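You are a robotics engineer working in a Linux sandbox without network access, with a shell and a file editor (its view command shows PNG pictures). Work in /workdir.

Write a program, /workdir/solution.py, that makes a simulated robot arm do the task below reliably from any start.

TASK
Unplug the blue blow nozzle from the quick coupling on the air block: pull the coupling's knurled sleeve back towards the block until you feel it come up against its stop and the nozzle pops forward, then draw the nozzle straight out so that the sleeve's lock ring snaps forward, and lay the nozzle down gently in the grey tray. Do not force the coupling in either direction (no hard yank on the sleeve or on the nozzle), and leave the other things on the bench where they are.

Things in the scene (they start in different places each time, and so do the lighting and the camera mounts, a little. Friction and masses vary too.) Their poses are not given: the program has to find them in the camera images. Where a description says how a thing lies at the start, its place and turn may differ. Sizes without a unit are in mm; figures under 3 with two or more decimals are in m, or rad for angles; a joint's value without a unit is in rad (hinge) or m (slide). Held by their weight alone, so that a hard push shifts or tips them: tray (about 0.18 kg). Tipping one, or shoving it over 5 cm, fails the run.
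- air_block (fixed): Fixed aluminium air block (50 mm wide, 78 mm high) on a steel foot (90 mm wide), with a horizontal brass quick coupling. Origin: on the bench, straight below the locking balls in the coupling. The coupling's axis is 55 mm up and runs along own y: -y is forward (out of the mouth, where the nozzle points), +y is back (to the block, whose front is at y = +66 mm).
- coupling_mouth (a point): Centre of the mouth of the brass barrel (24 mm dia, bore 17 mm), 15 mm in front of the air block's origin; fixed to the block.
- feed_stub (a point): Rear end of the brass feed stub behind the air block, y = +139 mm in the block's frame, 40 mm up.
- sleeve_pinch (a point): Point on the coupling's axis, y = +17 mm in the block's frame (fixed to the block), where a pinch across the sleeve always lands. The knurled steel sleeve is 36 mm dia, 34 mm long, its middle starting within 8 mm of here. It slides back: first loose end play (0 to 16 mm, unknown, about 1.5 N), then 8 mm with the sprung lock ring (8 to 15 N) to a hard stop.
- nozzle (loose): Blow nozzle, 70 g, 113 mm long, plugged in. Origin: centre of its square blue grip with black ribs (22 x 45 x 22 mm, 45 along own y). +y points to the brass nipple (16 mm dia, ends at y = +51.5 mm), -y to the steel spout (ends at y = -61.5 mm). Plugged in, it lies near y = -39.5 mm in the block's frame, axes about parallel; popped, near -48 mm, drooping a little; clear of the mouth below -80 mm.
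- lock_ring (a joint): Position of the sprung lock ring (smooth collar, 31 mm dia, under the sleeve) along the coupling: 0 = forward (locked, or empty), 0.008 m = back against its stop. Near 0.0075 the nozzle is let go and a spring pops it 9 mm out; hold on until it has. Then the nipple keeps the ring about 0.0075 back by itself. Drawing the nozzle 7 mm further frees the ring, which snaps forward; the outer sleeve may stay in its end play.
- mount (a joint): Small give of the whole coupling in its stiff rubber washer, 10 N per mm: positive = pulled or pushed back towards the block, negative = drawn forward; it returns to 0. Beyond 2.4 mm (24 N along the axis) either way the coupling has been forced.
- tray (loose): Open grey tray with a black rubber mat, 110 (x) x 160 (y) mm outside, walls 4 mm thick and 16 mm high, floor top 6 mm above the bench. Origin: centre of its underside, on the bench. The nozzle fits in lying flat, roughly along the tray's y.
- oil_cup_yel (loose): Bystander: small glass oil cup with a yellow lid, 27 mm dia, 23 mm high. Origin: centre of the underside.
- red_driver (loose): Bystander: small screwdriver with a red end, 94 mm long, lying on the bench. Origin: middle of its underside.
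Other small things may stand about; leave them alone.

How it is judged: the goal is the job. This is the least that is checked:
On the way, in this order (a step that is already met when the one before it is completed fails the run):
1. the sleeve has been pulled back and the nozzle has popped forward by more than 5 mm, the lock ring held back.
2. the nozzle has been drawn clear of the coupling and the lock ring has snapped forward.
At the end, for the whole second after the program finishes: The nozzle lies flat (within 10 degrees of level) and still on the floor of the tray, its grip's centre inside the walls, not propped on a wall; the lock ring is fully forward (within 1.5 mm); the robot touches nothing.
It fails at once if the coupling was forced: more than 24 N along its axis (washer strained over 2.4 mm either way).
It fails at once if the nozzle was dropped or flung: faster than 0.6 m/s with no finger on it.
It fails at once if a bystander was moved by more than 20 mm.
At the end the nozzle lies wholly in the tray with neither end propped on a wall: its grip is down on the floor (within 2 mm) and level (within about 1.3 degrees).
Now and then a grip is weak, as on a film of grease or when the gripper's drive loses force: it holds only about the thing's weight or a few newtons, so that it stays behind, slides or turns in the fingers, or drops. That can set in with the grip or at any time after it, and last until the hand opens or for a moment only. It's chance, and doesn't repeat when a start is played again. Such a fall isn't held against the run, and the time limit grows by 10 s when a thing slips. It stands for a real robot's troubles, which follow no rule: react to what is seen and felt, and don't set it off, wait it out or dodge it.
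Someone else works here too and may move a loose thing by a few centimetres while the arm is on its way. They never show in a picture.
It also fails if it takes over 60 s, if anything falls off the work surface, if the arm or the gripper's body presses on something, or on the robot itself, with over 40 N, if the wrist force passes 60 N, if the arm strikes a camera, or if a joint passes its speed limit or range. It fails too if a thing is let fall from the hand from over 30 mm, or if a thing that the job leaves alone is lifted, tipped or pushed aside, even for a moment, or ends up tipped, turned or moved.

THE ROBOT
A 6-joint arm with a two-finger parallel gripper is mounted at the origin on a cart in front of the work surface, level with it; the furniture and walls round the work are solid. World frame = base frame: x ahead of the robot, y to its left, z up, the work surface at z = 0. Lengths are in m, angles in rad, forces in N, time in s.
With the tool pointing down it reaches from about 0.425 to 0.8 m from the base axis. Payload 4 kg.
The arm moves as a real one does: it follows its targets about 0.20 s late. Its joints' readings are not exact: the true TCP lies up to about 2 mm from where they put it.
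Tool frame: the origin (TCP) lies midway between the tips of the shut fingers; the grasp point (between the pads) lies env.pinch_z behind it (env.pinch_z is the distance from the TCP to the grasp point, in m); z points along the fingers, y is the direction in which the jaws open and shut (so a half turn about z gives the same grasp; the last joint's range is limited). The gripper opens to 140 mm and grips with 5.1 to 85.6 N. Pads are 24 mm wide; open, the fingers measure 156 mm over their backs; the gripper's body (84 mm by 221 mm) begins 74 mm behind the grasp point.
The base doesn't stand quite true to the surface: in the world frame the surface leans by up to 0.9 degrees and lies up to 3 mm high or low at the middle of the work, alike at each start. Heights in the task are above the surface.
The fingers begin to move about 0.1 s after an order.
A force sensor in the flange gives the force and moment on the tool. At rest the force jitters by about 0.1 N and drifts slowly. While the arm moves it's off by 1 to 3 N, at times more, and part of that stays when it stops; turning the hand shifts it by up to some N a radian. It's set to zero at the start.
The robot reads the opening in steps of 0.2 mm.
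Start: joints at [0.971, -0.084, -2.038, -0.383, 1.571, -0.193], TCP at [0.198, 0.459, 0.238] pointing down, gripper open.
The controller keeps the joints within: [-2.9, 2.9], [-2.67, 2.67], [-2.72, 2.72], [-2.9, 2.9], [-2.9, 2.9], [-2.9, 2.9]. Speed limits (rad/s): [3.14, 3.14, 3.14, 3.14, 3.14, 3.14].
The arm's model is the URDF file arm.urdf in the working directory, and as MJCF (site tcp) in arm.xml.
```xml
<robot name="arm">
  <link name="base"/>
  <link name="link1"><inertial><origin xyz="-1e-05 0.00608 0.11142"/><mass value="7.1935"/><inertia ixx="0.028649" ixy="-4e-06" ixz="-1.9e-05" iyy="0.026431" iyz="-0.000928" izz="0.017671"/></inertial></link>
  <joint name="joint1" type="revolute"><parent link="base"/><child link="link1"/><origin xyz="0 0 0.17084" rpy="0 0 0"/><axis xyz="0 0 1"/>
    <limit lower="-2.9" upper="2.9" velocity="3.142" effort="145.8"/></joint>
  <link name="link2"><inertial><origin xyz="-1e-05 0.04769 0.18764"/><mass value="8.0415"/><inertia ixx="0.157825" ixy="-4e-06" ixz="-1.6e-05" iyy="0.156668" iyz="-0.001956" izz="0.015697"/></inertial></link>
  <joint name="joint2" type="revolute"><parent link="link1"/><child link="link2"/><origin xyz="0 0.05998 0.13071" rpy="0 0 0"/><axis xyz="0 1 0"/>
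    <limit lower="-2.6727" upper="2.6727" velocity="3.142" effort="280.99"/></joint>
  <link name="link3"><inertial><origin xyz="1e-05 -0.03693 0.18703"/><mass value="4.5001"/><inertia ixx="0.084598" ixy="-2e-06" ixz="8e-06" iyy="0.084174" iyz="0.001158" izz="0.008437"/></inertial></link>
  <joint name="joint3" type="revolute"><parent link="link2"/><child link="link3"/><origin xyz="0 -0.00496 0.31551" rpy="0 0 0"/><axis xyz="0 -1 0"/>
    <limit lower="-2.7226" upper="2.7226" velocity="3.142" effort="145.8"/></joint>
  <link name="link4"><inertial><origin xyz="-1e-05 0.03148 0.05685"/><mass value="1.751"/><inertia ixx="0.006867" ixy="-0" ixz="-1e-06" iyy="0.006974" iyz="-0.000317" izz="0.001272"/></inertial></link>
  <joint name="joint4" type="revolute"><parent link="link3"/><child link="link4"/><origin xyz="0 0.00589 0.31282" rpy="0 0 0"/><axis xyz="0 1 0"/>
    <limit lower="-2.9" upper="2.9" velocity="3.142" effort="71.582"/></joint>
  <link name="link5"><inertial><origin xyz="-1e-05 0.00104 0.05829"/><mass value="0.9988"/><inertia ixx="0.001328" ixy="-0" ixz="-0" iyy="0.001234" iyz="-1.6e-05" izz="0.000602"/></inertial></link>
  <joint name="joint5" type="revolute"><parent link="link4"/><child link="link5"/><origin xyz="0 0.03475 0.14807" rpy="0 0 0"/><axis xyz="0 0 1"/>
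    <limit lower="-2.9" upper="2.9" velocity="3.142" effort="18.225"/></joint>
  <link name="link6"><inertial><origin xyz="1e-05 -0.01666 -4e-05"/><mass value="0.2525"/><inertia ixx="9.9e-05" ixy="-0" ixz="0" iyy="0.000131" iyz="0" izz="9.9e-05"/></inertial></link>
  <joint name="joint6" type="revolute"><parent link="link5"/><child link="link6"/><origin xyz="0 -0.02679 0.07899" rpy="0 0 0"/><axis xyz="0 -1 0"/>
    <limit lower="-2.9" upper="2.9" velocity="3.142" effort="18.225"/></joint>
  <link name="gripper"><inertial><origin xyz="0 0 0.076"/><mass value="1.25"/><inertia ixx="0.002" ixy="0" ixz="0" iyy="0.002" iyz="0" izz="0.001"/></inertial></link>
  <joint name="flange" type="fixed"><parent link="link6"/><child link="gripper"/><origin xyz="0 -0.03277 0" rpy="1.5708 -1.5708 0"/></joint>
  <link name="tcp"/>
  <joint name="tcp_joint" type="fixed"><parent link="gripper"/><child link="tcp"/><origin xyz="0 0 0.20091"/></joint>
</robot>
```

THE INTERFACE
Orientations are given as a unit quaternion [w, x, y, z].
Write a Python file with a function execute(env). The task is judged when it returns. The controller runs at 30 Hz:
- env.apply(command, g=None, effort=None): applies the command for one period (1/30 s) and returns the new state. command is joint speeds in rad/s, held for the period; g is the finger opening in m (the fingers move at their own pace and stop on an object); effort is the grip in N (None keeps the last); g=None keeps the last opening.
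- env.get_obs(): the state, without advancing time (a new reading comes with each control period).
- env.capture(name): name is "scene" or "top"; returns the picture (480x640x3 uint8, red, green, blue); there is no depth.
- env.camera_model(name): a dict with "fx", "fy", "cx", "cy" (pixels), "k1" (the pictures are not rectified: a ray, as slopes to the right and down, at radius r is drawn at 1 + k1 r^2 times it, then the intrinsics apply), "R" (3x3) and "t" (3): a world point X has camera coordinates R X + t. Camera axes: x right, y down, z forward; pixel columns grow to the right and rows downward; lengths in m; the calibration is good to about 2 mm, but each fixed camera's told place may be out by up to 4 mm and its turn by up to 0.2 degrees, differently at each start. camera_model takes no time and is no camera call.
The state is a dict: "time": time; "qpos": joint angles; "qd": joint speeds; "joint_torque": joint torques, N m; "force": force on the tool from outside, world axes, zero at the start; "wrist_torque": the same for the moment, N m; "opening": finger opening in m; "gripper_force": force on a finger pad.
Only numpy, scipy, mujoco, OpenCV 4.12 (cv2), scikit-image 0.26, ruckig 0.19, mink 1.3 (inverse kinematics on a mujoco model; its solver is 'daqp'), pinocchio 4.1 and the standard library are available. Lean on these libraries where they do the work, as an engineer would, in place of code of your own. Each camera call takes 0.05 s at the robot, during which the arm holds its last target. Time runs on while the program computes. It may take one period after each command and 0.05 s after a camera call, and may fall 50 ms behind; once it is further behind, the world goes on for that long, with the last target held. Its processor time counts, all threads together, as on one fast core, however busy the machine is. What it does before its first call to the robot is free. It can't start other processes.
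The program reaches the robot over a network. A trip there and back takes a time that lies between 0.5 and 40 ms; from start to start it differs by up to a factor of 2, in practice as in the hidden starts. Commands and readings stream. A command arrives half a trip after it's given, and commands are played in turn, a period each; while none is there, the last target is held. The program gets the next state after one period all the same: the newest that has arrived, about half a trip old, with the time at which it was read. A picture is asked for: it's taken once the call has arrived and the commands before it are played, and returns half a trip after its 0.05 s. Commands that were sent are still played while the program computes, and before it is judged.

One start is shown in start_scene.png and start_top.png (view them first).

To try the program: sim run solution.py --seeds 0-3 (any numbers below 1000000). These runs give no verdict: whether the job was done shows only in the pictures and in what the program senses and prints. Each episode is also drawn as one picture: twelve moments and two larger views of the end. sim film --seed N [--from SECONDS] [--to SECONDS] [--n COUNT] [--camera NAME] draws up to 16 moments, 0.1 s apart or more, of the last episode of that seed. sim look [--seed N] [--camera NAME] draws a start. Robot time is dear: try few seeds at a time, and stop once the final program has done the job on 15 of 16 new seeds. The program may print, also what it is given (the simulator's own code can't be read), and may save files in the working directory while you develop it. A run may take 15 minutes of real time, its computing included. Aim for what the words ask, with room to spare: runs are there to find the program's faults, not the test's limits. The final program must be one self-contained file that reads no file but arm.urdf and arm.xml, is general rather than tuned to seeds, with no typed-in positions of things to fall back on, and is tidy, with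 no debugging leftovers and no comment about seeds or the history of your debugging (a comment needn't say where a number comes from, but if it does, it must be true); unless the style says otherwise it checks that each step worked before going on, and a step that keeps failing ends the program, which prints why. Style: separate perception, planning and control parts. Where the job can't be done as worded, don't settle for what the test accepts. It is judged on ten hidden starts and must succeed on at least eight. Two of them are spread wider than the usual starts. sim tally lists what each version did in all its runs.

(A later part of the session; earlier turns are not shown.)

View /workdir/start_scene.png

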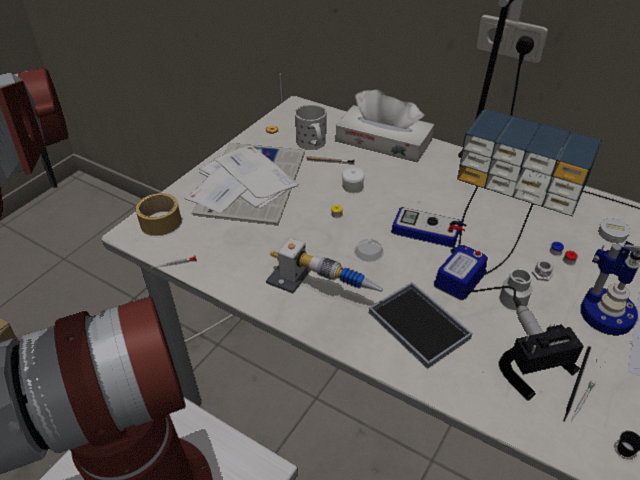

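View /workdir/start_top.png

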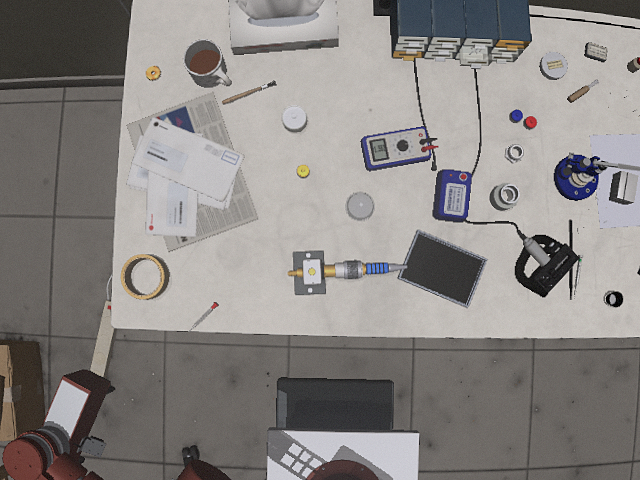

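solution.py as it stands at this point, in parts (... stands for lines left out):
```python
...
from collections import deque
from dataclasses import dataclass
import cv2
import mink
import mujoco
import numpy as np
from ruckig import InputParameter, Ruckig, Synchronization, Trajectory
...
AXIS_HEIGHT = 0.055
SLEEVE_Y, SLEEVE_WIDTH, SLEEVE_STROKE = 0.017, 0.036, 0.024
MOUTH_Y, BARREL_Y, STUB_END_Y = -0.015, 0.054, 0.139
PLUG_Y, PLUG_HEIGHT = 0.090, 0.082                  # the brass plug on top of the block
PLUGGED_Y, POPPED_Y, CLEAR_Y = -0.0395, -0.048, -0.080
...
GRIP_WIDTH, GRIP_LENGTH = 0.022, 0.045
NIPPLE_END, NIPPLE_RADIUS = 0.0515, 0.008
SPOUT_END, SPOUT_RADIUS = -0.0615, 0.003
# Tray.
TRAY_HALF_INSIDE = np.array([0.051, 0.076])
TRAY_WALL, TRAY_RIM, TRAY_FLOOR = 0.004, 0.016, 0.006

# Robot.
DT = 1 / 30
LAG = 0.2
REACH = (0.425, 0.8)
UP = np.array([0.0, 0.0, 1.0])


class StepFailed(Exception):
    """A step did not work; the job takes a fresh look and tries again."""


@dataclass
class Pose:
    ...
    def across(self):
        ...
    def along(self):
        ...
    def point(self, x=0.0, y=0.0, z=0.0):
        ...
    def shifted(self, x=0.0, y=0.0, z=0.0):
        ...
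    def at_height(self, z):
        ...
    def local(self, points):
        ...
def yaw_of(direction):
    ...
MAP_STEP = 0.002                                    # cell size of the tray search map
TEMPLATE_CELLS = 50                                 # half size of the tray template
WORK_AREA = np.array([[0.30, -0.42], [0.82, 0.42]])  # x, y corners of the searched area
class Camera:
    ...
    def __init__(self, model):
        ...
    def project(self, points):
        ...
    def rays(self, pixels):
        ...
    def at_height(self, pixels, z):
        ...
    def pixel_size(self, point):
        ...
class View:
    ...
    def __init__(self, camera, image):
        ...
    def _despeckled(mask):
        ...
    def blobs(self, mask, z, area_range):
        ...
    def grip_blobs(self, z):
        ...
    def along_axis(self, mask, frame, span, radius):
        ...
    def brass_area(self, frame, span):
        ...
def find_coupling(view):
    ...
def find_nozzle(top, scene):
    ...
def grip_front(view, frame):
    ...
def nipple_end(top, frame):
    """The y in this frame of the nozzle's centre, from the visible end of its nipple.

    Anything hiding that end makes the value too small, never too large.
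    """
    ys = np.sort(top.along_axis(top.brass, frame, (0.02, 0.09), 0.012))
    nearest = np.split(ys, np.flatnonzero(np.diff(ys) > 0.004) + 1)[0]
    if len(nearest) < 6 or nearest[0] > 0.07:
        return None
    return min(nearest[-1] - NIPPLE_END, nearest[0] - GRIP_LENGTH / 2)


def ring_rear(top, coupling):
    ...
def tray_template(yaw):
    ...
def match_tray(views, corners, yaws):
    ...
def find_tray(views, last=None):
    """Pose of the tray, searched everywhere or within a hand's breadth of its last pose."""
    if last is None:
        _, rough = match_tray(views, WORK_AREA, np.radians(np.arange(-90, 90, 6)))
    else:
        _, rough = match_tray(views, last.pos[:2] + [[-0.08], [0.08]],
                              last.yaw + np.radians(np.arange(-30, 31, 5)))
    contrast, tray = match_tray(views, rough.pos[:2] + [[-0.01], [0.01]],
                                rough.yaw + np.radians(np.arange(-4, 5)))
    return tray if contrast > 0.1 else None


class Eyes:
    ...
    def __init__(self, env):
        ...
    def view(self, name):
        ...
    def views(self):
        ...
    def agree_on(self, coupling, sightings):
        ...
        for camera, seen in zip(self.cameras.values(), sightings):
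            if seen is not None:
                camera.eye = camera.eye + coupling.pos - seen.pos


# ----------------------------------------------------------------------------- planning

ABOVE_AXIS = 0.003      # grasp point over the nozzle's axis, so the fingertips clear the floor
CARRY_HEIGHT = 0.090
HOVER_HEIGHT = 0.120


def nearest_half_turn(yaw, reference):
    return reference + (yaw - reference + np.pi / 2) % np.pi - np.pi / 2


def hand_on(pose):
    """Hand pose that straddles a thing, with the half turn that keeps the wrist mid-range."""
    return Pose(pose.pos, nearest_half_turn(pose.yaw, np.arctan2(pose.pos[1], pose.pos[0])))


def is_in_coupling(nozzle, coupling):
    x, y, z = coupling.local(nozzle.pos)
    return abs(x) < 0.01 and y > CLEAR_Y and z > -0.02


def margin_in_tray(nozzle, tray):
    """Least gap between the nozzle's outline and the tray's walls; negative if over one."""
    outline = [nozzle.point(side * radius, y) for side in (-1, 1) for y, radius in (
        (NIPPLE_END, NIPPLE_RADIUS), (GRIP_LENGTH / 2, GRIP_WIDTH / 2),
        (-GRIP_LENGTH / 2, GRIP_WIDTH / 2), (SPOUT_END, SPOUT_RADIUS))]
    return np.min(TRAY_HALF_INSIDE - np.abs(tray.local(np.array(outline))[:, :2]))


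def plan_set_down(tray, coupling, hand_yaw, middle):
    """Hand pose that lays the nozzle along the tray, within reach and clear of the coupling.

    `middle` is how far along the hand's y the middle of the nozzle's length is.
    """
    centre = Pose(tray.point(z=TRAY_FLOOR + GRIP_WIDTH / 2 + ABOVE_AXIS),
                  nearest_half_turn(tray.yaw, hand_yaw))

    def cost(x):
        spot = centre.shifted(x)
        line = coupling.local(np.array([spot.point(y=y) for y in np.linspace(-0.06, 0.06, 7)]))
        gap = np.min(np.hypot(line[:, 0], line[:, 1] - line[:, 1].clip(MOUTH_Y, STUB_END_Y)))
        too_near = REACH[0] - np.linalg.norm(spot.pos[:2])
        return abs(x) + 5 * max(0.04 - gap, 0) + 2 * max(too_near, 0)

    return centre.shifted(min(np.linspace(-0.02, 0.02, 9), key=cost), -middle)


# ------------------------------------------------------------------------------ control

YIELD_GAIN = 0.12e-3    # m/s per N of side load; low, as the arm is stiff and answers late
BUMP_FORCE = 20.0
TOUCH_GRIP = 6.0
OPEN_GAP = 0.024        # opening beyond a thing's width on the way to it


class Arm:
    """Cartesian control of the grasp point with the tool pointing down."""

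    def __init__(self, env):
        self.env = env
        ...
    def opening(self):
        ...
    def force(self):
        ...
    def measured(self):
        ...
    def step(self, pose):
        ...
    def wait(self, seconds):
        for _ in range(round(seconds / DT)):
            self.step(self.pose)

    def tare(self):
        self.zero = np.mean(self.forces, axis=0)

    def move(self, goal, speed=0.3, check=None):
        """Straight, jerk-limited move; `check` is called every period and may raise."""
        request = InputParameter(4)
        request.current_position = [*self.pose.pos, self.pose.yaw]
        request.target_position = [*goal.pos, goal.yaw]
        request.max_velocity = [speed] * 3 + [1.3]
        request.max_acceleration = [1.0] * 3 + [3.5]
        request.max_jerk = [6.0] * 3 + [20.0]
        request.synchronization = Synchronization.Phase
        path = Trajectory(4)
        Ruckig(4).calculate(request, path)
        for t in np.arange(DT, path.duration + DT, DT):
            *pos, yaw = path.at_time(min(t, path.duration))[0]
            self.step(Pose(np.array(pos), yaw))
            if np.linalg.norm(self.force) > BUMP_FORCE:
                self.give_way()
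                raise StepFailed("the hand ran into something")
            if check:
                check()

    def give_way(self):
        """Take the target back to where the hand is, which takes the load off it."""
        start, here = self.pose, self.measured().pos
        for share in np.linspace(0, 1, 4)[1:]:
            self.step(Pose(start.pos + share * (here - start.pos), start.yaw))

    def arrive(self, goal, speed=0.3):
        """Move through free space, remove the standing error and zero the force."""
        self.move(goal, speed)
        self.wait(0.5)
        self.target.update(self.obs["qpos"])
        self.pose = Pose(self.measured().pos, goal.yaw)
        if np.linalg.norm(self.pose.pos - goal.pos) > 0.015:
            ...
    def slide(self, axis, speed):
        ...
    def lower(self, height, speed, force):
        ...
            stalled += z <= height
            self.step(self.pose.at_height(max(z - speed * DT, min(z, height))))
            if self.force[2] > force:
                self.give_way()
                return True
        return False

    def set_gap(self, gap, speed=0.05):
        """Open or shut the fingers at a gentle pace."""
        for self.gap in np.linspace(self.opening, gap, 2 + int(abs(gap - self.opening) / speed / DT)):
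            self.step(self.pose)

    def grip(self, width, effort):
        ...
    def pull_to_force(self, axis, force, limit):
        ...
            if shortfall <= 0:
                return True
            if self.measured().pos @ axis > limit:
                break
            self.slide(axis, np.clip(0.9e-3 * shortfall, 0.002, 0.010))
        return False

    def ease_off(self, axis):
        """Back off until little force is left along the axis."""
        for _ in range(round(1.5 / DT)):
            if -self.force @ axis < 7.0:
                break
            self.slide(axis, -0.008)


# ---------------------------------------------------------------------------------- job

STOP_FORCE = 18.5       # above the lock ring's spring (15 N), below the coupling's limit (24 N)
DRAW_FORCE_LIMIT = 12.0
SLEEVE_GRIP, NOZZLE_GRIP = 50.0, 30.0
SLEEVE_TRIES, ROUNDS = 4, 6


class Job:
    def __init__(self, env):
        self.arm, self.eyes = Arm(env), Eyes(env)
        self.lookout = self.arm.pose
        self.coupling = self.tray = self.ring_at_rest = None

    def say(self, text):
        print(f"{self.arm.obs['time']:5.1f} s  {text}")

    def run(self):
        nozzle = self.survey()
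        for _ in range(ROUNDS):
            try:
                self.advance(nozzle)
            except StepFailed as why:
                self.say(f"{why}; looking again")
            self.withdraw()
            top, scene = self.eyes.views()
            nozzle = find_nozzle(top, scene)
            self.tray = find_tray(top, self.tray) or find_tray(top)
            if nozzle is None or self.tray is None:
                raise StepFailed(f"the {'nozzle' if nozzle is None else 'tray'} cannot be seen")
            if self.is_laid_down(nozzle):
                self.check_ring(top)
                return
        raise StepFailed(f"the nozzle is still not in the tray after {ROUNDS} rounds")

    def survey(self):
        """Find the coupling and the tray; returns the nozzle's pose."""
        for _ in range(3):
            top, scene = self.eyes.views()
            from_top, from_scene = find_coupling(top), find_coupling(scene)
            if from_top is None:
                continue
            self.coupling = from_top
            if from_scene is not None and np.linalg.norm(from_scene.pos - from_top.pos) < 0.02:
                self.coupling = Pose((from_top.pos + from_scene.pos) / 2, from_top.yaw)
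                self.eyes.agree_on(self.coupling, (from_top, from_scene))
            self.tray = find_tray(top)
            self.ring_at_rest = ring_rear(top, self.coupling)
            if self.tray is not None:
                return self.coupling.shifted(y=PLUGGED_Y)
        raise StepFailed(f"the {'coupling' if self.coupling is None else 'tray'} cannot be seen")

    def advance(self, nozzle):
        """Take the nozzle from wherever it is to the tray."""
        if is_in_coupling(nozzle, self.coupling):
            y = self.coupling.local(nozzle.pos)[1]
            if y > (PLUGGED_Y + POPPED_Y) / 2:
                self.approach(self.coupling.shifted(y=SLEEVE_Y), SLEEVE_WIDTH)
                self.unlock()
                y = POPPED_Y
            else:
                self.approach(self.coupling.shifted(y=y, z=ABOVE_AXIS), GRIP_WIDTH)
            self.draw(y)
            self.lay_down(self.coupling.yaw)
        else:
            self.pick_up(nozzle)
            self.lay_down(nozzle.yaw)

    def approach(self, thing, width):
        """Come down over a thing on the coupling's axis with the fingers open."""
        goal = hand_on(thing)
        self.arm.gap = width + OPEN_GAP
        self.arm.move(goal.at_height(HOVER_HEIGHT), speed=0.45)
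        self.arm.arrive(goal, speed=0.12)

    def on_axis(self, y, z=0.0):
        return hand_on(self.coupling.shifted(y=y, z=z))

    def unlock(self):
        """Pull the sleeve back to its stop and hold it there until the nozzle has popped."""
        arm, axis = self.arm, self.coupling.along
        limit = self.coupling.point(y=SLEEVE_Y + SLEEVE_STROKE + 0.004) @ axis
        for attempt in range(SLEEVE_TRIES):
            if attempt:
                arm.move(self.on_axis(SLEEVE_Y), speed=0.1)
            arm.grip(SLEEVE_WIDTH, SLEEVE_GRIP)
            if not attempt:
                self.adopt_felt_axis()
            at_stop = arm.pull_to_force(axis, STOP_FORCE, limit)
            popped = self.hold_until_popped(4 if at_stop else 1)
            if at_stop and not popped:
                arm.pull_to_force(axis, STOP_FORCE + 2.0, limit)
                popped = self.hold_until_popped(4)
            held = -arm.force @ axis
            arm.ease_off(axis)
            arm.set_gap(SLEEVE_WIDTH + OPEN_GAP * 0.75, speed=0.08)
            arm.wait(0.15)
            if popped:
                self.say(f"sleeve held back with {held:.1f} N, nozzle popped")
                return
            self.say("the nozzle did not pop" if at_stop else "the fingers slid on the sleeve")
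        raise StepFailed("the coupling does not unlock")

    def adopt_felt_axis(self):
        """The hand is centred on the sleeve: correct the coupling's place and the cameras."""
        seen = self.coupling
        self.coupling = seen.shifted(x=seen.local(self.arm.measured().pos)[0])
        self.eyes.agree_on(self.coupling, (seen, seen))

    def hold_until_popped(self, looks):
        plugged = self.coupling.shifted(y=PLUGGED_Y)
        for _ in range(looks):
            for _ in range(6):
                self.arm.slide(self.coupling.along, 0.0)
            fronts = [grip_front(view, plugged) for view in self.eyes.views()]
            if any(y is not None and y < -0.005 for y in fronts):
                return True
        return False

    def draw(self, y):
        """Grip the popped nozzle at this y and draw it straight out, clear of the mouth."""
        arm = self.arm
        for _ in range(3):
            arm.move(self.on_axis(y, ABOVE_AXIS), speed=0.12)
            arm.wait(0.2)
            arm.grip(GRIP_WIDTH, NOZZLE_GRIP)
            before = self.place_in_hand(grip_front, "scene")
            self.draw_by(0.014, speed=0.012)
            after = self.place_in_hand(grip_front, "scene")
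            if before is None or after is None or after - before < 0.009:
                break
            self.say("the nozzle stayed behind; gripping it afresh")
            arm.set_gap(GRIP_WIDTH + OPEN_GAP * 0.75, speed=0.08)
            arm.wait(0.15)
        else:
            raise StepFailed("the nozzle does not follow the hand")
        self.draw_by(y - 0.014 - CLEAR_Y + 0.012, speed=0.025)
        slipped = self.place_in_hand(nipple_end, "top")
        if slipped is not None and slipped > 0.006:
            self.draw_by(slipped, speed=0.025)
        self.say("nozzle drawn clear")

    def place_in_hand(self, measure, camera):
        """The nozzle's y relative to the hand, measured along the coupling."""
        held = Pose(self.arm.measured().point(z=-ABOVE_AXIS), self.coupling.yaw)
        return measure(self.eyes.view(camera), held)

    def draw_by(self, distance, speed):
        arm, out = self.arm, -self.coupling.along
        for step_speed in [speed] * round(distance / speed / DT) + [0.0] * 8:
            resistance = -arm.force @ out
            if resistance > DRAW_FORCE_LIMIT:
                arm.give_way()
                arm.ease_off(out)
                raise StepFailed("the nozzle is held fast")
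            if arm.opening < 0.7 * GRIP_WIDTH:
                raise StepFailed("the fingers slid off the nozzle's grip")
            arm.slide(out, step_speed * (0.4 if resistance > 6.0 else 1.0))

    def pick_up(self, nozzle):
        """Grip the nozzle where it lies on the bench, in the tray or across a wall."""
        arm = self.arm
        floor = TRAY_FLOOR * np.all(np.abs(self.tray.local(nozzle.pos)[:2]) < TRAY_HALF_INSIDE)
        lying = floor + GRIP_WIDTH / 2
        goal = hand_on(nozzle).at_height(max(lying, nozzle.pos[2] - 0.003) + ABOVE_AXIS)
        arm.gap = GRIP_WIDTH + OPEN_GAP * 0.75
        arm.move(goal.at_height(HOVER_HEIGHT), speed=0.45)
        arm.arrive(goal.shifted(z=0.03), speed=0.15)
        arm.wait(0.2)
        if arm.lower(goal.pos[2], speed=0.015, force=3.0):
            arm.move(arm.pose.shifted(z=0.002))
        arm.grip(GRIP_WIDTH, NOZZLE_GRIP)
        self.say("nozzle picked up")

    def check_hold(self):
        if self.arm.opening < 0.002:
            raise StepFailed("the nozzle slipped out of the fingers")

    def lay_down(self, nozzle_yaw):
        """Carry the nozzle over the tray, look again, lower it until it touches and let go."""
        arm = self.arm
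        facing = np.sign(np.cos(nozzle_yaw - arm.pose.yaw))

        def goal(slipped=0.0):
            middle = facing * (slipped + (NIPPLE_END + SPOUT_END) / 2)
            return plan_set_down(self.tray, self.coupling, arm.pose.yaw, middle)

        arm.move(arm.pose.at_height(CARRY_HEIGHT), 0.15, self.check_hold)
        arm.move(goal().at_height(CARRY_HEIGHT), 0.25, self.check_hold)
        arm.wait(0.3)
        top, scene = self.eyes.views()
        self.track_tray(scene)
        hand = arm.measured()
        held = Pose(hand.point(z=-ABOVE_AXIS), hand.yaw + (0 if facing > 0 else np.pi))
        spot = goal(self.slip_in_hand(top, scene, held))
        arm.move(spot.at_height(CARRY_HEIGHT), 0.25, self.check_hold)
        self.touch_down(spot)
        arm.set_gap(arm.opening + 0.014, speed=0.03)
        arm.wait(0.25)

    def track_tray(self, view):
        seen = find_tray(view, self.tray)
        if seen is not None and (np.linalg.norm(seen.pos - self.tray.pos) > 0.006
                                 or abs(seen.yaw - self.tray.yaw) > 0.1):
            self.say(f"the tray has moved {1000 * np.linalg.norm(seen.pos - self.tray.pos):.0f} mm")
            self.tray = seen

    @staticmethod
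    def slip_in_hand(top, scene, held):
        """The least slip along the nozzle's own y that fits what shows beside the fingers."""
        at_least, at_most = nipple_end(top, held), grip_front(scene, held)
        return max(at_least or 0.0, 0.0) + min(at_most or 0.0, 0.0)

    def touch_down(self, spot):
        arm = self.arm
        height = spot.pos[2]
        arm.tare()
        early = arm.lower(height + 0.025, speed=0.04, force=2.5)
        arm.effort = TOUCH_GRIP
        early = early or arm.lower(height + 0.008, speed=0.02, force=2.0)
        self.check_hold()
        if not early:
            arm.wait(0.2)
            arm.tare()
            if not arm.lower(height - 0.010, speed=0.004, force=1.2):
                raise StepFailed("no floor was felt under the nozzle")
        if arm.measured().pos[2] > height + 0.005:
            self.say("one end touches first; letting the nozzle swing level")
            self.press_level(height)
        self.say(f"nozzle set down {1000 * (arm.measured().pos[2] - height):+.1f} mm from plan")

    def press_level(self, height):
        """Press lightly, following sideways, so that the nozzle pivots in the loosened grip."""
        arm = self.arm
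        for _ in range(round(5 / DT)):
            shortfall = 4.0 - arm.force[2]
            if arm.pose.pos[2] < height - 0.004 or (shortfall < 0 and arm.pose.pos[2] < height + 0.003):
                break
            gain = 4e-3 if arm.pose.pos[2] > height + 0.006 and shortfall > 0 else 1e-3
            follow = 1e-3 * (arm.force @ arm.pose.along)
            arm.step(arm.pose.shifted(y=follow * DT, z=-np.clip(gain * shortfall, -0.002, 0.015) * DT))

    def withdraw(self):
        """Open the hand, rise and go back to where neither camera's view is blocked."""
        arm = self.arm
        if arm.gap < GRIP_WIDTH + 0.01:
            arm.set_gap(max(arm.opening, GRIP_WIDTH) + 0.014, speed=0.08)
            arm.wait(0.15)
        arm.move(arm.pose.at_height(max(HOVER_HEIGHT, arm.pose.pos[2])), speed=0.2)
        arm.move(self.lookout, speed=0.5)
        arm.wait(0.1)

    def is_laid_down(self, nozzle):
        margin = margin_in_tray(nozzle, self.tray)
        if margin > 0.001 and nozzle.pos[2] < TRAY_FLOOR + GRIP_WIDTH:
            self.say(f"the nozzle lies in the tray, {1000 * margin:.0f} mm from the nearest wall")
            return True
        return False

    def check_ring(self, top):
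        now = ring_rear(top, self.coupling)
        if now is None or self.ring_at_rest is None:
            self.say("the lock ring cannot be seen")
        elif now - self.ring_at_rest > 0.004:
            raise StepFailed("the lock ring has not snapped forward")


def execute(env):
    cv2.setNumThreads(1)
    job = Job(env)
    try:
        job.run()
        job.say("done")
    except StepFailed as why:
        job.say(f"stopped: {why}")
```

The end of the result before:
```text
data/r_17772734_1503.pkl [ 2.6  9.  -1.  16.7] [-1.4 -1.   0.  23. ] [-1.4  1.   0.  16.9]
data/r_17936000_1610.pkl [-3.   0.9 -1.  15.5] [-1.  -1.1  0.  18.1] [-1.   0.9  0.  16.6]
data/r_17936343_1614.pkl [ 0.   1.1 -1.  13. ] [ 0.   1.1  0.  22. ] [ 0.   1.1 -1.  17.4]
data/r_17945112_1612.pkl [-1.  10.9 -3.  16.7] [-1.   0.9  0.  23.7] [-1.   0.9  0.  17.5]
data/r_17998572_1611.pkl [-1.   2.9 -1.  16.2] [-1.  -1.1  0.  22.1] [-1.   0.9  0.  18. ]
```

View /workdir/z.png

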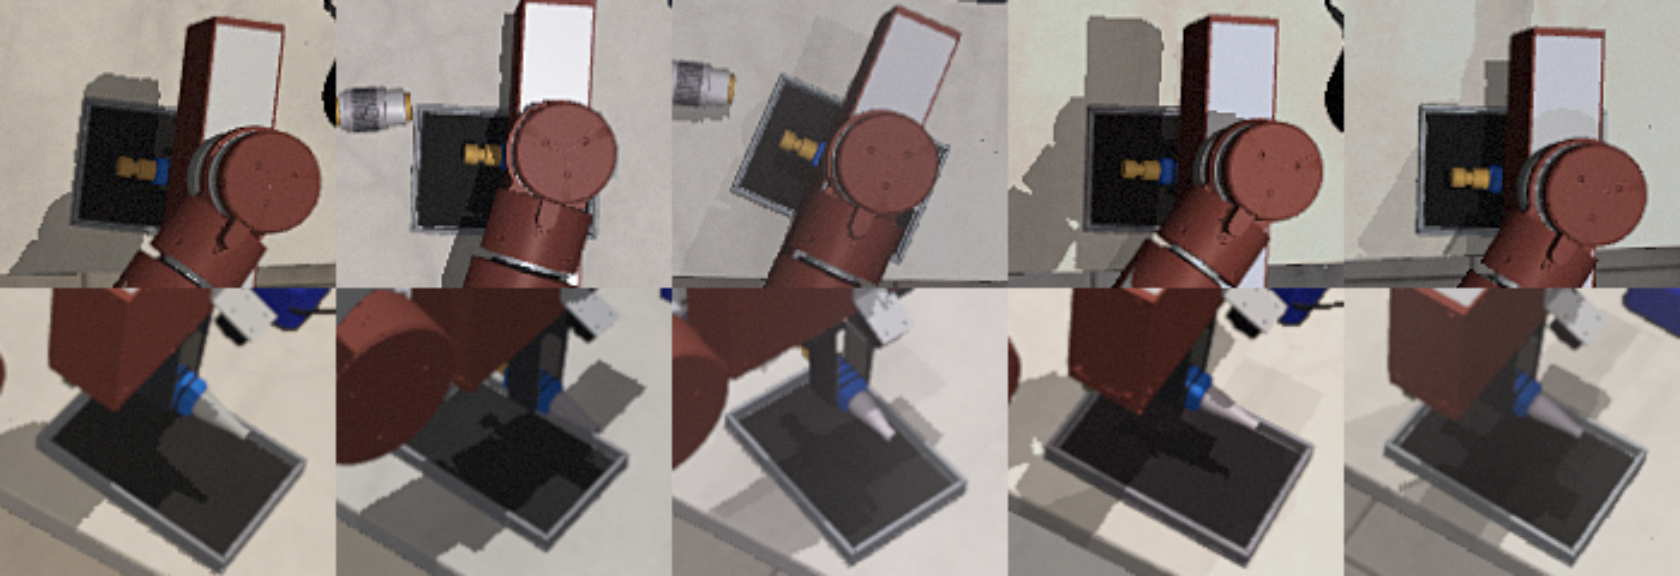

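```bash
cd /workdir; python - <<'E'
s=open("solution.py").read()
def rep(a,b):
    global s
    assert s.count(a)==1,(s.count(a),a); s=s.replace(a,b)
def between(a,b,new):
    global s
    i=s.index(a); j=s.index(b,i); s=s[:i]+new+s[j:]
rep("np.diff(ys) > 0.004","np.diff(ys) > 0.008")
rep("contrast > 0.1 else","contrast > 0.08 else")
rep("REACH = (0.425, 0.8)\n","REACH = (0.425, 0.8)\nSHOULDER_OFFSET = 0.0957                            # sideways offset of the arm's plane\n")

between("ABOVE_AXIS = ","def is_in_coupling",'''ABOVE_AXIS = 0.003      # grasp point over the nozzle's axis, so the fingertips clear the floor
DROOP = 0.002           # how far the popped nozzle's grip hangs below the coupling's axis
CARRY_HEIGHT = 0.090    # clears the tray's walls even if the nozzle swings down in the fingers
HOVER_HEIGHT = 0.120
WRIST_RANGE = 2.78


def wrist_angle(hand):
    """Angle of the last joint for a hand pose."""
    x, y, _ = hand.pos
    return np.arctan2(y, x) - np.arcsin(SHOULDER_OFFSET / np.hypot(x, y)) - np.pi / 2 - hand.yaw


def hand_on(thing):
    """Hand pose that straddles a thing, with the half turn that keeps the wrist in range."""
    turns = np.floor((wrist_angle(thing) + WRIST_RANGE) / np.pi)
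    return Pose(thing.pos, thing.yaw + turns * np.pi)


''')
between("def plan_set_down","# ------------------------------------------------------------------------------ control",'''def plan_pick(nozzle, tray, pinch_z):
    """Hand pose for a loose nozzle; the fingertips stay above any tray wall in their way."""
    in_tray = np.all(np.abs(tray.local(nozzle.pos)[:2]) < TRAY_HALF_INSIDE)
    height = max(TRAY_FLOOR * in_tray + GRIP_WIDTH / 2, nozzle.pos[2] - 0.004) + ABOVE_AXIS
    swept = tray.local(np.array([nozzle.point(x, y) for x in np.linspace(-0.03, 0.03, 16)
                                 for y in np.linspace(-0.013, 0.013, 7)]))
    outside = np.max(np.abs(swept[:, :2]) - TRAY_HALF_INSIDE, axis=1)
    if np.any(np.abs(outside - TRAY_WALL / 2) < TRAY_WALL / 2 + 0.001):
        height = max(height, TRAY_RIM + 0.001 + pinch_z)
    return hand_on(nozzle).at_height(height)


def plan_set_down(tray, coupling, hand_yaw, middle):
    """Hand pose that lays the nozzle along the tray, within reach and clear of the coupling.

    `middle` is how far along the hand's y the middle of the nozzle's length is. The pose is
    at the height of the lying nozzle's axis.
    """
    def cost(option):
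        shift, skew, spot = option
        line = coupling.local(np.array([spot.point(y=y) for y in np.linspace(-0.06, 0.06, 7)]))
        gap = np.min(np.hypot(line[:, 0], line[:, 1] - line[:, 1].clip(MOUTH_Y, STUB_END_Y)))
        too_near = REACH[0] - np.linalg.norm(spot.pos[:2])
        overturned = abs(wrist_angle(spot.shifted(y=-middle))) > WRIST_RANGE
        return (abs(shift) + 0.05 * abs(skew) + 0.01 * abs(spot.yaw - hand_yaw)
                + 5 * max(0.04 - gap, 0) + 2 * max(too_near, 0) + overturned)

    nearest = hand_yaw + (tray.yaw - hand_yaw + np.pi / 2) % np.pi - np.pi / 2
    options = [(shift, skew, Pose(tray.point(shift, 0, TRAY_FLOOR + GRIP_WIDTH / 2), yaw + skew))
               for shift in np.linspace(-0.02, 0.02, 5) for skew in (0.0, -0.12, -0.24)
               for yaw in (nearest, nearest - np.pi)]
    return min(options, key=cost)[2].shifted(y=-middle)


''')
between("    def move(self","    def give_way",'''    def move(self, goal, speed=0.3, check=None):
        """Jerk-limited move, even in radius and bearing so that it never cuts towards the base.

        `check` is called every period and may raise.
        """
        def cylindrical(pose):
            x, y, z = pose.pos
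            return [np.hypot(x, y), np.arctan2(y, x), z, pose.yaw]

        request = InputParameter(4)
        request.current_position = cylindrical(self.pose)
        request.target_position = cylindrical(goal)
        request.max_velocity = [speed, 2 * speed, speed, 1.3]
        request.max_acceleration = [1.0, 2.0, 1.0, 3.5]
        request.max_jerk = [6.0, 12.0, 6.0, 20.0]
        request.synchronization = Synchronization.Phase
        path = Trajectory(4)
        Ruckig(4).calculate(request, path)
        for t in np.arange(DT, path.duration + DT, DT):
            radius, bearing, z, yaw = path.at_time(min(t, path.duration))[0]
            self.step(Pose(np.array([radius * np.cos(bearing), radius * np.sin(bearing), z]), yaw))
            if np.linalg.norm(self.force) > BUMP_FORCE:
                self.give_way()
                raise StepFailed("the hand ran into something")
            if check:
                check()

''')
between("    def set_gap","    def ease_off",'''    def press(self, height):
        """Press lightly down towards a height, following sideways, for as long as it gives."""
        heights = deque(maxlen=round(0.8 / DT))
        while self.pose.pos[2] > height:
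            heights.append(self.pose.pos[2])
            if len(heights) == heights.maxlen and heights[0] - heights[-1] < 0.001:
                break
            sink = np.clip(2e-3 * (PRESS_FORCE - self.force[2]), -0.002, 0.008)
            self.step(self.pose.shifted(y=1e-3 * (self.force @ self.pose.along) * DT, z=-sink * DT))

    def set_gap(self, gap, speed):
        """Open or shut the fingers at a gentle pace."""
        periods = int(abs(gap - self.opening) / speed / DT) + 1
        for self.gap in np.linspace(self.opening, gap, periods + 1)[1:]:
            self.step(self.pose)

    def release(self, gap, speed=0.08):
        self.set_gap(gap, speed)
        self.wait(LAG)

    def grip(self, width, effort):
        """Shut lightly, centre the hand on the thing by feel, then squeeze."""
        self.wait(LAG)
        self.tare()
        self.effort = TOUCH_GRIP
        self.set_gap(width - 0.004, speed=0.04)
        self.gap = 0.0
        self.wait(LAG)
        for _ in range(3):
            push = self.force @ self.pose.across
            if abs(push) < 4.0:
                break
            off_centre = max(self.opening - width, 0) / 2 + abs(push) / SIDE_STIFFNESS
            self.move(self.pose.shifted(np.sign(push) * off_centre), speed=0.02)
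            self.wait(LAG + 0.1)
        for self.effort in np.linspace(TOUCH_GRIP, effort, 10):
            self.slide(self.pose.along, 0.0)
        if abs(self.opening - width) > 0.0035:
            raise StepFailed(f"the fingers shut to {1000 * self.opening:.0f} mm, "
                             f"not on a thing {1000 * width:.0f} mm wide")

    def pull_to_force(self, axis, force, limit):
        """Slide along an axis until this force resists, slowing as it builds.

        Returns False if the fingers lose their hold or the hand passes the point `limit`.
        """
        width = self.opening
        for _ in range(round(10 / DT)):
            shortfall = force + self.force @ axis
            if shortfall <= 0:
                return True
            if (self.measured().pos - limit) @ axis > 0 or self.opening < width - 0.002:
                break
            self.slide(axis, np.clip(0.9e-3 * shortfall, 0.002, 0.010))
        return False

''')
rep("BUMP_FORCE = 20.0\n","SIDE_STIFFNESS = 10e3   # N/m, of the hand against the coupling\nBUMP_FORCE = 25.0\nPRESS_FORCE = 5.0\n")
rep("OPEN_GAP = 0.024        # opening beyond a thing's width on the way to it\n","")
between("STOP_FORCE = ","def execute",'''STOP_FORCE = 18.5       # above the lock ring's spring (15 N), below the coupling's limit (24 N)
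DRAW_FORCE_LIMIT = 12.0
SLEEVE_GRIP, NOZZLE_GRIP = 50.0, 30.0
FIRST_CLEARANCE = 0.024  # opening beyond a thing's width while its place is only seen
CLEARANCE = 0.018
TRIES, ROUNDS = 3, 5


class Job:
    """Look, take the nozzle from wherever it is to the tray, and look again until it is there."""

    def __init__(self, env):
        self.arm, self.eyes = Arm(env), Eyes(env)
        self.pinch_z = env.pinch_z
        self.lookout = self.arm.pose
        self.coupling = self.tray = self.ring_at_rest = None

    def say(self, text):
        print(f"{self.arm.obs['time']:5.1f} s  {text}")

    def run(self):
        nozzle = self.survey()
        for _ in range(ROUNDS):
            try:
                self.advance(nozzle)
            except StepFailed as why:
                self.say(f"{why}; looking again")
            self.withdraw()
            views = self.eyes.views()
            nozzle = find_nozzle(*views)
            self.tray = find_tray(views, self.tray) or find_tray(views)
            if nozzle is None or self.tray is None:
                raise StepFailed(f"the {'nozzle' if nozzle is None else 'tray'} cannot be seen")
            if self.is_laid_down(nozzle):
                self.check_ring(views[0])
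                return
        raise StepFailed(f"the nozzle is still not in the tray after {ROUNDS} rounds")

    def survey(self):
        """Find the coupling and the tray; returns the nozzle's pose."""
        for _ in range(TRIES):
            top, scene = self.eyes.views()
            from_top, from_scene = find_coupling(top), find_coupling(scene)
            self.coupling = from_top or from_scene
            if self.coupling is None:
                continue
            if from_top and from_scene and np.linalg.norm(from_scene.pos - from_top.pos) < 0.02:
                self.coupling = Pose((from_top.pos + from_scene.pos) / 2, from_top.yaw)
                self.eyes.agree_on(self.coupling, (from_top, from_scene))
            self.tray = find_tray((top, scene))
            self.ring_at_rest = ring_rear(top, self.coupling)
            if self.tray is not None:
                return self.coupling.shifted(y=PLUGGED_Y)
        raise StepFailed(f"the {'coupling' if self.coupling is None else 'tray'} cannot be seen")

    def advance(self, nozzle):
        if not is_in_coupling(nozzle, self.coupling):
            self.lay_down(nozzle.yaw, self.pick_up(nozzle))
            return
        y = self.coupling.local(nozzle.pos)[1]
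        if y > (PLUGGED_Y + POPPED_Y) / 2:
            self.approach(self.on_axis(SLEEVE_Y), SLEEVE_WIDTH + FIRST_CLEARANCE)
            self.unlock()
            y = POPPED_Y
        else:
            self.approach(self.on_axis(y, ABOVE_AXIS - DROOP), GRIP_WIDTH + CLEARANCE)
        self.draw(y)
        self.lay_down(self.coupling.yaw, ABOVE_AXIS)

    def on_axis(self, y, z=0.0):
        return hand_on(self.coupling.shifted(y=y, z=z))

    def approach(self, goal, gap):
        """Come down on a pose from above with the fingers open."""
        self.arm.gap = gap
        self.arm.move(goal.at_height(HOVER_HEIGHT), speed=0.45)
        self.arm.arrive(goal, speed=0.12)

    def unlock(self):
        """Pull the sleeve back to its stop and hold it there until the nozzle has popped."""
        arm, axis = self.arm, self.coupling.along
        limit = self.coupling.point(y=SLEEVE_Y + SLEEVE_STROKE + 0.005)
        for _ in range(TRIES):
            arm.move(self.on_axis(SLEEVE_Y), speed=0.1)
            arm.grip(SLEEVE_WIDTH, SLEEVE_GRIP)
            self.adopt_felt_axis()
            at_stop = arm.pull_to_force(axis, STOP_FORCE, limit)
            popped = self.watch_for_pop(looks=3 if at_stop else 1)
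            if at_stop and not popped:
                at_stop = arm.pull_to_force(axis, STOP_FORCE + 1.5, limit)
                popped = self.watch_for_pop(looks=3)
            held = -arm.force @ axis
            arm.ease_off(axis)
            arm.release(SLEEVE_WIDTH + CLEARANCE)
            if popped:
                self.say(f"sleeve held back with {held:.1f} N, nozzle popped")
                return
            if held > STOP_FORCE - 3:
                raise StepFailed("the sleeve is at its stop but no pop was seen")
            self.say("the fingers slid on the sleeve; gripping it afresh")
        raise StepFailed("the fingers keep sliding on the sleeve")

    def adopt_felt_axis(self):
        """The hand is centred on the sleeve: correct the coupling's place and the cameras."""
        seen = self.coupling
        self.coupling = seen.shifted(x=seen.local(self.arm.measured().pos)[0])
        self.eyes.agree_on(self.coupling, (seen, seen))

    def watch_for_pop(self, looks):
        plugged = self.coupling.shifted(y=PLUGGED_Y)
        for _ in range(looks):
            for _ in range(round(0.3 / DT)):
                self.arm.slide(self.coupling.along, 0.0)
            fronts = [grip_front(view, plugged) for view in self.eyes.views()]
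            if any(y is not None and y < -0.003 for y in fronts):
                return True
        return False

    def draw(self, y):
        """Grip the popped nozzle at this y and draw it straight out, clear of the mouth."""
        arm, trial = self.arm, 0.014
        for _ in range(TRIES):
            arm.move(self.on_axis(y, ABOVE_AXIS - DROOP), speed=0.12)
            arm.wait(LAG)
            arm.grip(GRIP_WIDTH, NOZZLE_GRIP)
            before = self.place_in_hand(grip_front, "scene")
            self.draw_by(trial, speed=0.012)
            after = self.place_in_hand(grip_front, "scene")
            if before is None or after is None or after - before < 0.65 * trial:
                break
            self.say("the nozzle stayed behind; gripping it afresh")
            arm.release(GRIP_WIDTH + CLEARANCE)
        else:
            raise StepFailed("the nozzle does not follow the hand")
        y -= trial
        for _ in range(TRIES):
            self.draw_by(y - CLEAR_Y + 0.012, speed=0.025)
            slipped = max(self.place_in_hand(nipple_end, "top") or 0.0, 0.0)
            y = self.coupling.local(arm.measured().pos)[1] + slipped
            if y < CLEAR_Y - 0.005:
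                self.say("nozzle drawn clear")
                return
        raise StepFailed("the nozzle does not come clear of the mouth")

    def place_in_hand(self, measure, camera):
        """The nozzle's y relative to the hand, measured along the coupling."""
        held = Pose(self.arm.measured().point(z=-ABOVE_AXIS), self.coupling.yaw)
        return measure(self.eyes.view(camera), held)

    def draw_by(self, distance, speed):
        arm, out = self.arm, -self.coupling.along
        while distance > 0:
            resistance = -arm.force @ out
            if resistance > DRAW_FORCE_LIMIT:
                arm.ease_off(out)
                raise StepFailed("the nozzle is held fast")
            if arm.opening < 0.75 * GRIP_WIDTH:
                raise StepFailed("the fingers slid off the nozzle's grip")
            pace = min(speed, 0.006) if resistance > DRAW_FORCE_LIMIT / 2 else speed
            arm.slide(out, pace)
            distance -= pace * DT
        arm.wait(LAG + 0.1)

    def pick_up(self, nozzle):
        """Grip the loose nozzle where it lies; returns the grasp point's height over its axis."""
        arm = self.arm
        goal = plan_pick(nozzle, self.tray, self.pinch_z)
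        self.approach(goal.at_height(max(goal.pos[2] + 0.015, 0.042)), GRIP_WIDTH + CLEARANCE)
        if arm.lower(goal.pos[2], speed=0.015, force=3.0):
            arm.move(arm.pose.shifted(z=0.001))
        arm.grip(GRIP_WIDTH, NOZZLE_GRIP)
        self.say("nozzle gripped where it lay")
        return np.clip(arm.measured().pos[2] - nozzle.pos[2], ABOVE_AXIS, 0.02)

    def check_hold(self):
        if self.arm.opening < 0.002:
            raise StepFailed("the nozzle slipped out of the fingers")

    def lay_down(self, nozzle_yaw, hang):
        """Carry the nozzle over the tray, look again, lower it until it touches and let go.

        `hang` is how far the nozzle's axis is below the grasp point.
        """
        arm = self.arm
        backwards = np.cos(nozzle_yaw - arm.pose.yaw) < 0

        def spot(slipped=0.0):
            middle = (slipped + (NIPPLE_END + SPOUT_END) / 2) * (-1 if backwards else 1)
            return plan_set_down(self.tray, self.coupling, arm.pose.yaw, middle).shifted(z=hang)

        arm.move(arm.pose.at_height(CARRY_HEIGHT), 0.15, self.check_hold)
        arm.move(spot().at_height(CARRY_HEIGHT), 0.25, self.check_hold)
        arm.wait(LAG + 0.1)
        views = self.eyes.views()
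        self.track_tray(views)
        held = Pose(arm.measured().point(z=-hang), arm.pose.yaw + np.pi * backwards)
        goal = spot(self.slip_in_hand(*views, held))
        arm.move(goal.at_height(CARRY_HEIGHT), 0.25, self.check_hold)
        self.touch_down(goal.pos[2])
        arm.release(arm.opening + 0.014, speed=0.03)

    def track_tray(self, views):
        seen = find_tray(views, self.tray) or self.tray
        moved = np.linalg.norm(seen.pos - self.tray.pos)
        if moved > 0.008:
            self.say(f"the tray has moved by {1000 * moved:.0f} mm")
        self.tray = seen

    @staticmethod
    def slip_in_hand(top, scene, held):
        """The least slip along the nozzle's own y that fits what shows beside the fingers."""
        at_least, at_most = nipple_end(top, held), grip_front(scene, held)
        return max(at_least or 0.0, 0.0) + min(at_most or 0.0, 0.0)

    def touch_down(self, height):
        """Lower the nozzle, ever slower and at last in a light grip, until the floor carries it."""
        arm = self.arm
        arm.tare()
        touched = arm.lower(height + 0.025, speed=0.04, force=2.5)
        arm.effort = TOUCH_GRIP
        touched = touched or arm.lower(height + 0.007, speed=0.02, force=2.0)
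        self.check_hold()
        if not touched:
            arm.wait(0.1)
            arm.tare()
            if not arm.lower(height - 0.008, speed=0.004, force=1.3):
                self.say("no floor was felt under the nozzle")
        if arm.measured().pos[2] > height + 0.004:
            self.say("the nozzle touches early; letting it settle level")
            arm.press(height)
        self.say(f"nozzle set down, {1000 * (arm.measured().pos[2] - height):+.1f} mm from plan")

    def withdraw(self):
        """Open the hand, rise and go back to where neither camera's view is blocked."""
        arm = self.arm
        if arm.gap == 0.0:
            hand = arm.measured()
            if arm.opening > 0.002 and hand.pos[2] > CARRY_HEIGHT - 0.02:
                self.touch_down(GRIP_WIDTH / 2 + ABOVE_AXIS)
            arm.release(max(arm.opening, GRIP_WIDTH) + 0.014)
        arm.move(arm.pose.at_height(max(HOVER_HEIGHT, arm.pose.pos[2])), speed=0.2)
        arm.move(self.lookout, speed=0.5)
        arm.wait(LAG)

    def is_laid_down(self, nozzle):
        margin = margin_in_tray(nozzle, self.tray)
        if margin > 0.001 and nozzle.pos[2] < TRAY_FLOOR + GRIP_WIDTH:
            self.say(f"the nozzle lies in the tray, {1000 * margin:.0f} mm from the nearest wall")
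            return True
        return False

    def check_ring(self, top):
        now = ring_rear(top, self.coupling)
        if now is None or self.ring_at_rest is None:
            self.say("the lock ring cannot be seen")
        elif now - self.ring_at_rest > 0.004:
            raise StepFailed("the lock ring has not snapped forward")


''')
open("solution.py","w").write(s)
E
python - <<'E'
import solution as S,numpy as np,mink,mujoco
class E:
    pinch_z=.0115
    q=np.array([0.971, -0.084, -2.038, -0.383, 1.571, -0.193])
    def get_obs(s): return dict(qpos=s.q.copy(),force=np.zeros(3),opening=.14,time=0)
    def apply(s,v,g,e): s.q=s.q+v*S.DT; s.m=max(getattr(s,'m',0),abs(v).max()); return s.get_obs()
e=E(); a=S.Arm(e)
for p,y in(((.42,-.26,.02),.7),((.42,-.26,.02),.3),((.38,0,.015),1.2),((.36,0,.015),-1.5),((.7,.2,.05),2.5)):
    g=S.hand_on(S.Pose(np.array(p),y)); a.move(g,.5); a.wait(.1); print(g.yaw,S.wrist_angle(g),e.q.round(2),(a.measured().pos-p).round(4),e.m); a.move(S.Pose(np.array([.198,.459,.25]),-.4),.5)
c=S.Pose(np.array([.5,.15,.055]),0.)
for y in(0,.3,.5,.7,1.,-.7):
    g=S.plan_set_down(S.Pose(np.array([.42,-.26,0]),y),c,0.,-.005); print(y,g,S.wrist_angle(g))
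E
sim run harness.py --seeds 7-10
```

```text
-2.441592653589793 0.12151691066690695 [-0.75  0.56 -2.29 -1.28  1.57  0.12] [ 0. -0. -0.] 1.0013773687255587
0.3 -2.620075742922886 [-0.75  0.56 -2.29 -1.28  1.57 -2.62] [ 0. -0.  0.] 1.4088857002174633
-1.9415926535897932 0.11621308485400861 [-0.25  0.51 -2.67 -1.62  1.57  0.12] [ 0. -0. -0.] 1.4088857002174633
-1.5 -0.33986458284225973 [-0.26  0.52 -2.7  -1.65  1.57 -0.33] [ 0.0091  0.     -0.0026] 1.4411637497464402
-0.6415926535897931 -0.7827396399086566 [ 0.15  0.91 -1.33 -0.67  1.57 -0.78] [-0. -0. -0.] 1.4413701880363325
0 Pose(pos=array([ 0.42 , -0.255,  0.017]), yaw=0.0) -2.3124737653312475
0.3 Pose(pos=array([ 0.4185224 , -0.25522332,  0.017     ]), yaw=0.30000000000000004) -2.614891833896902
0.5 Pose(pos=array([ 0.4181454 , -0.25535668,  0.017     ]), yaw=0.38) -2.6956273626225764
0.7 Pose(pos=array([ 0.41778026, -0.25551974,  0.017     ]), yaw=0.4600000000000002) -2.776392249905572
1.0 Pose(pos=array([ 0.42420735, -0.26270151,  0.017     ]), yaw=-2.141592653589793) -0.17667005331244656
-0.7 Pose(pos=array([ 0.42322109, -0.25617579,  0.017     ]), yaw=-0.7) -1.6097761804044752
seed 7: ran (29.12 s)
  peaks (forces smoothed over 0.04 s; joint_speed as a share of its limit): {'wrist_N': 19.24, 'joint_speed': 0.36}
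  printed:
     11.4 s  sleeve held back with 18.9 N, nozzle popped
     17.2 s  nozzle drawn clear
     23.9 s  nozzle set down, +1.2 mm from plan
     27.7 s  the nozzle lies in the tray, 18 mm from the nearest wall
     27.7 s  done
    coupling [0.515 0.168 0.055] -11 tray [ 0.488 -0.106  0.   ]
    axial pull 19.0 side 13.8 draw 4.4 side 4.0 down 4.1
    data/r_18331848_1863.pkl
seed 8: ran (30.24 s, 0.05 s of it while the program computed)
  peaks (forces smoothed over 0.04 s; joint_speed as a share of its limit): {'wrist_N': 19.27, 'joint_speed': 0.5}; upsets: ['tray was moved 16 mm at 19.2 s']
  printed:
     12.1 s  sleeve held back with 19.3 N, nozzle popped
     18.1 s  nozzle drawn clear
     20.3 s  the tray has moved by 16 mm
     25.0 s  nozzle set down, +1.3 mm from plan
     28.8 s  the nozzle lies in the tray, 16 mm from the nearest wall
     28.8 s  done
    coupling [0.488 0.179 0.055] 12 tray [ 0.454 -0.104  0.   ]
    axial pull 21.1 side 5.4 draw 3.5 side 4.8 down 5.3
    data/r_18333438_1860.pkl
seed 9: ran (32.54 s)
  peaks (forces smoothed over 0.04 s; joint_speed as a share of its limit): {'wrist_N': 19.83, 'joint_speed': 0.43}; upsets: ['tray was moved 22 mm at 14.4 s']
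  printed:
     13.5 s  sleeve held back with 18.5 N, nozzle popped
     20.6 s  nozzle drawn clear
     22.6 s  the tray has moved by 22 mm
     27.2 s  nozzle set down, +2.8 mm from plan
     31.1 s  the nozzle lies in the tray, 16 mm from the nearest wall
     31.1 s  done
    coupling [0.633 0.004 0.055] 11 tray [ 0.46  -0.162  0.   ]
    axial pull 17.4 side 11.0 draw 7.0 side 3.7 down 4.4
    data/r_18417261_1862.pkl
seed 10: ran (33.64 s, 0.05 s of it while the program computed)
  peaks (forces smoothed over 0.04 s; joint_speed as a share of its limit): {'wrist_N': 18.88, 'joint_speed': 0.41}
  printed:
     11.9 s  sleeve held back with 19.1 N, nozzle popped
     16.3 s  the nozzle stayed behind; gripping it afresh
     21.8 s  nozzle drawn clear
     28.2 s  nozzle set down, +1.8 mm from plan
     32.2 s  the nozzle lies in the tray, 18 mm from the nearest wall
     32.2 s  done
    coupling [0.496 0.043 0.055] -14 tray [ 0.422 -0.198  0.   ]
    axial pull 19.8 side 7.2 draw 3.5 side 2.9 down 3.7
    data/r_18382868_1861.pkl
seed 7 drawn, picture: /workdir/pics/film_27_7.png
seed 8 drawn, picture: /workdir/pics/film_27_8.png
seed 9 drawn, picture: /workdir/pics/film_27_9.png
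seed 10 drawn, picture: /workdir/pics/film_27_10.png
4 run
```

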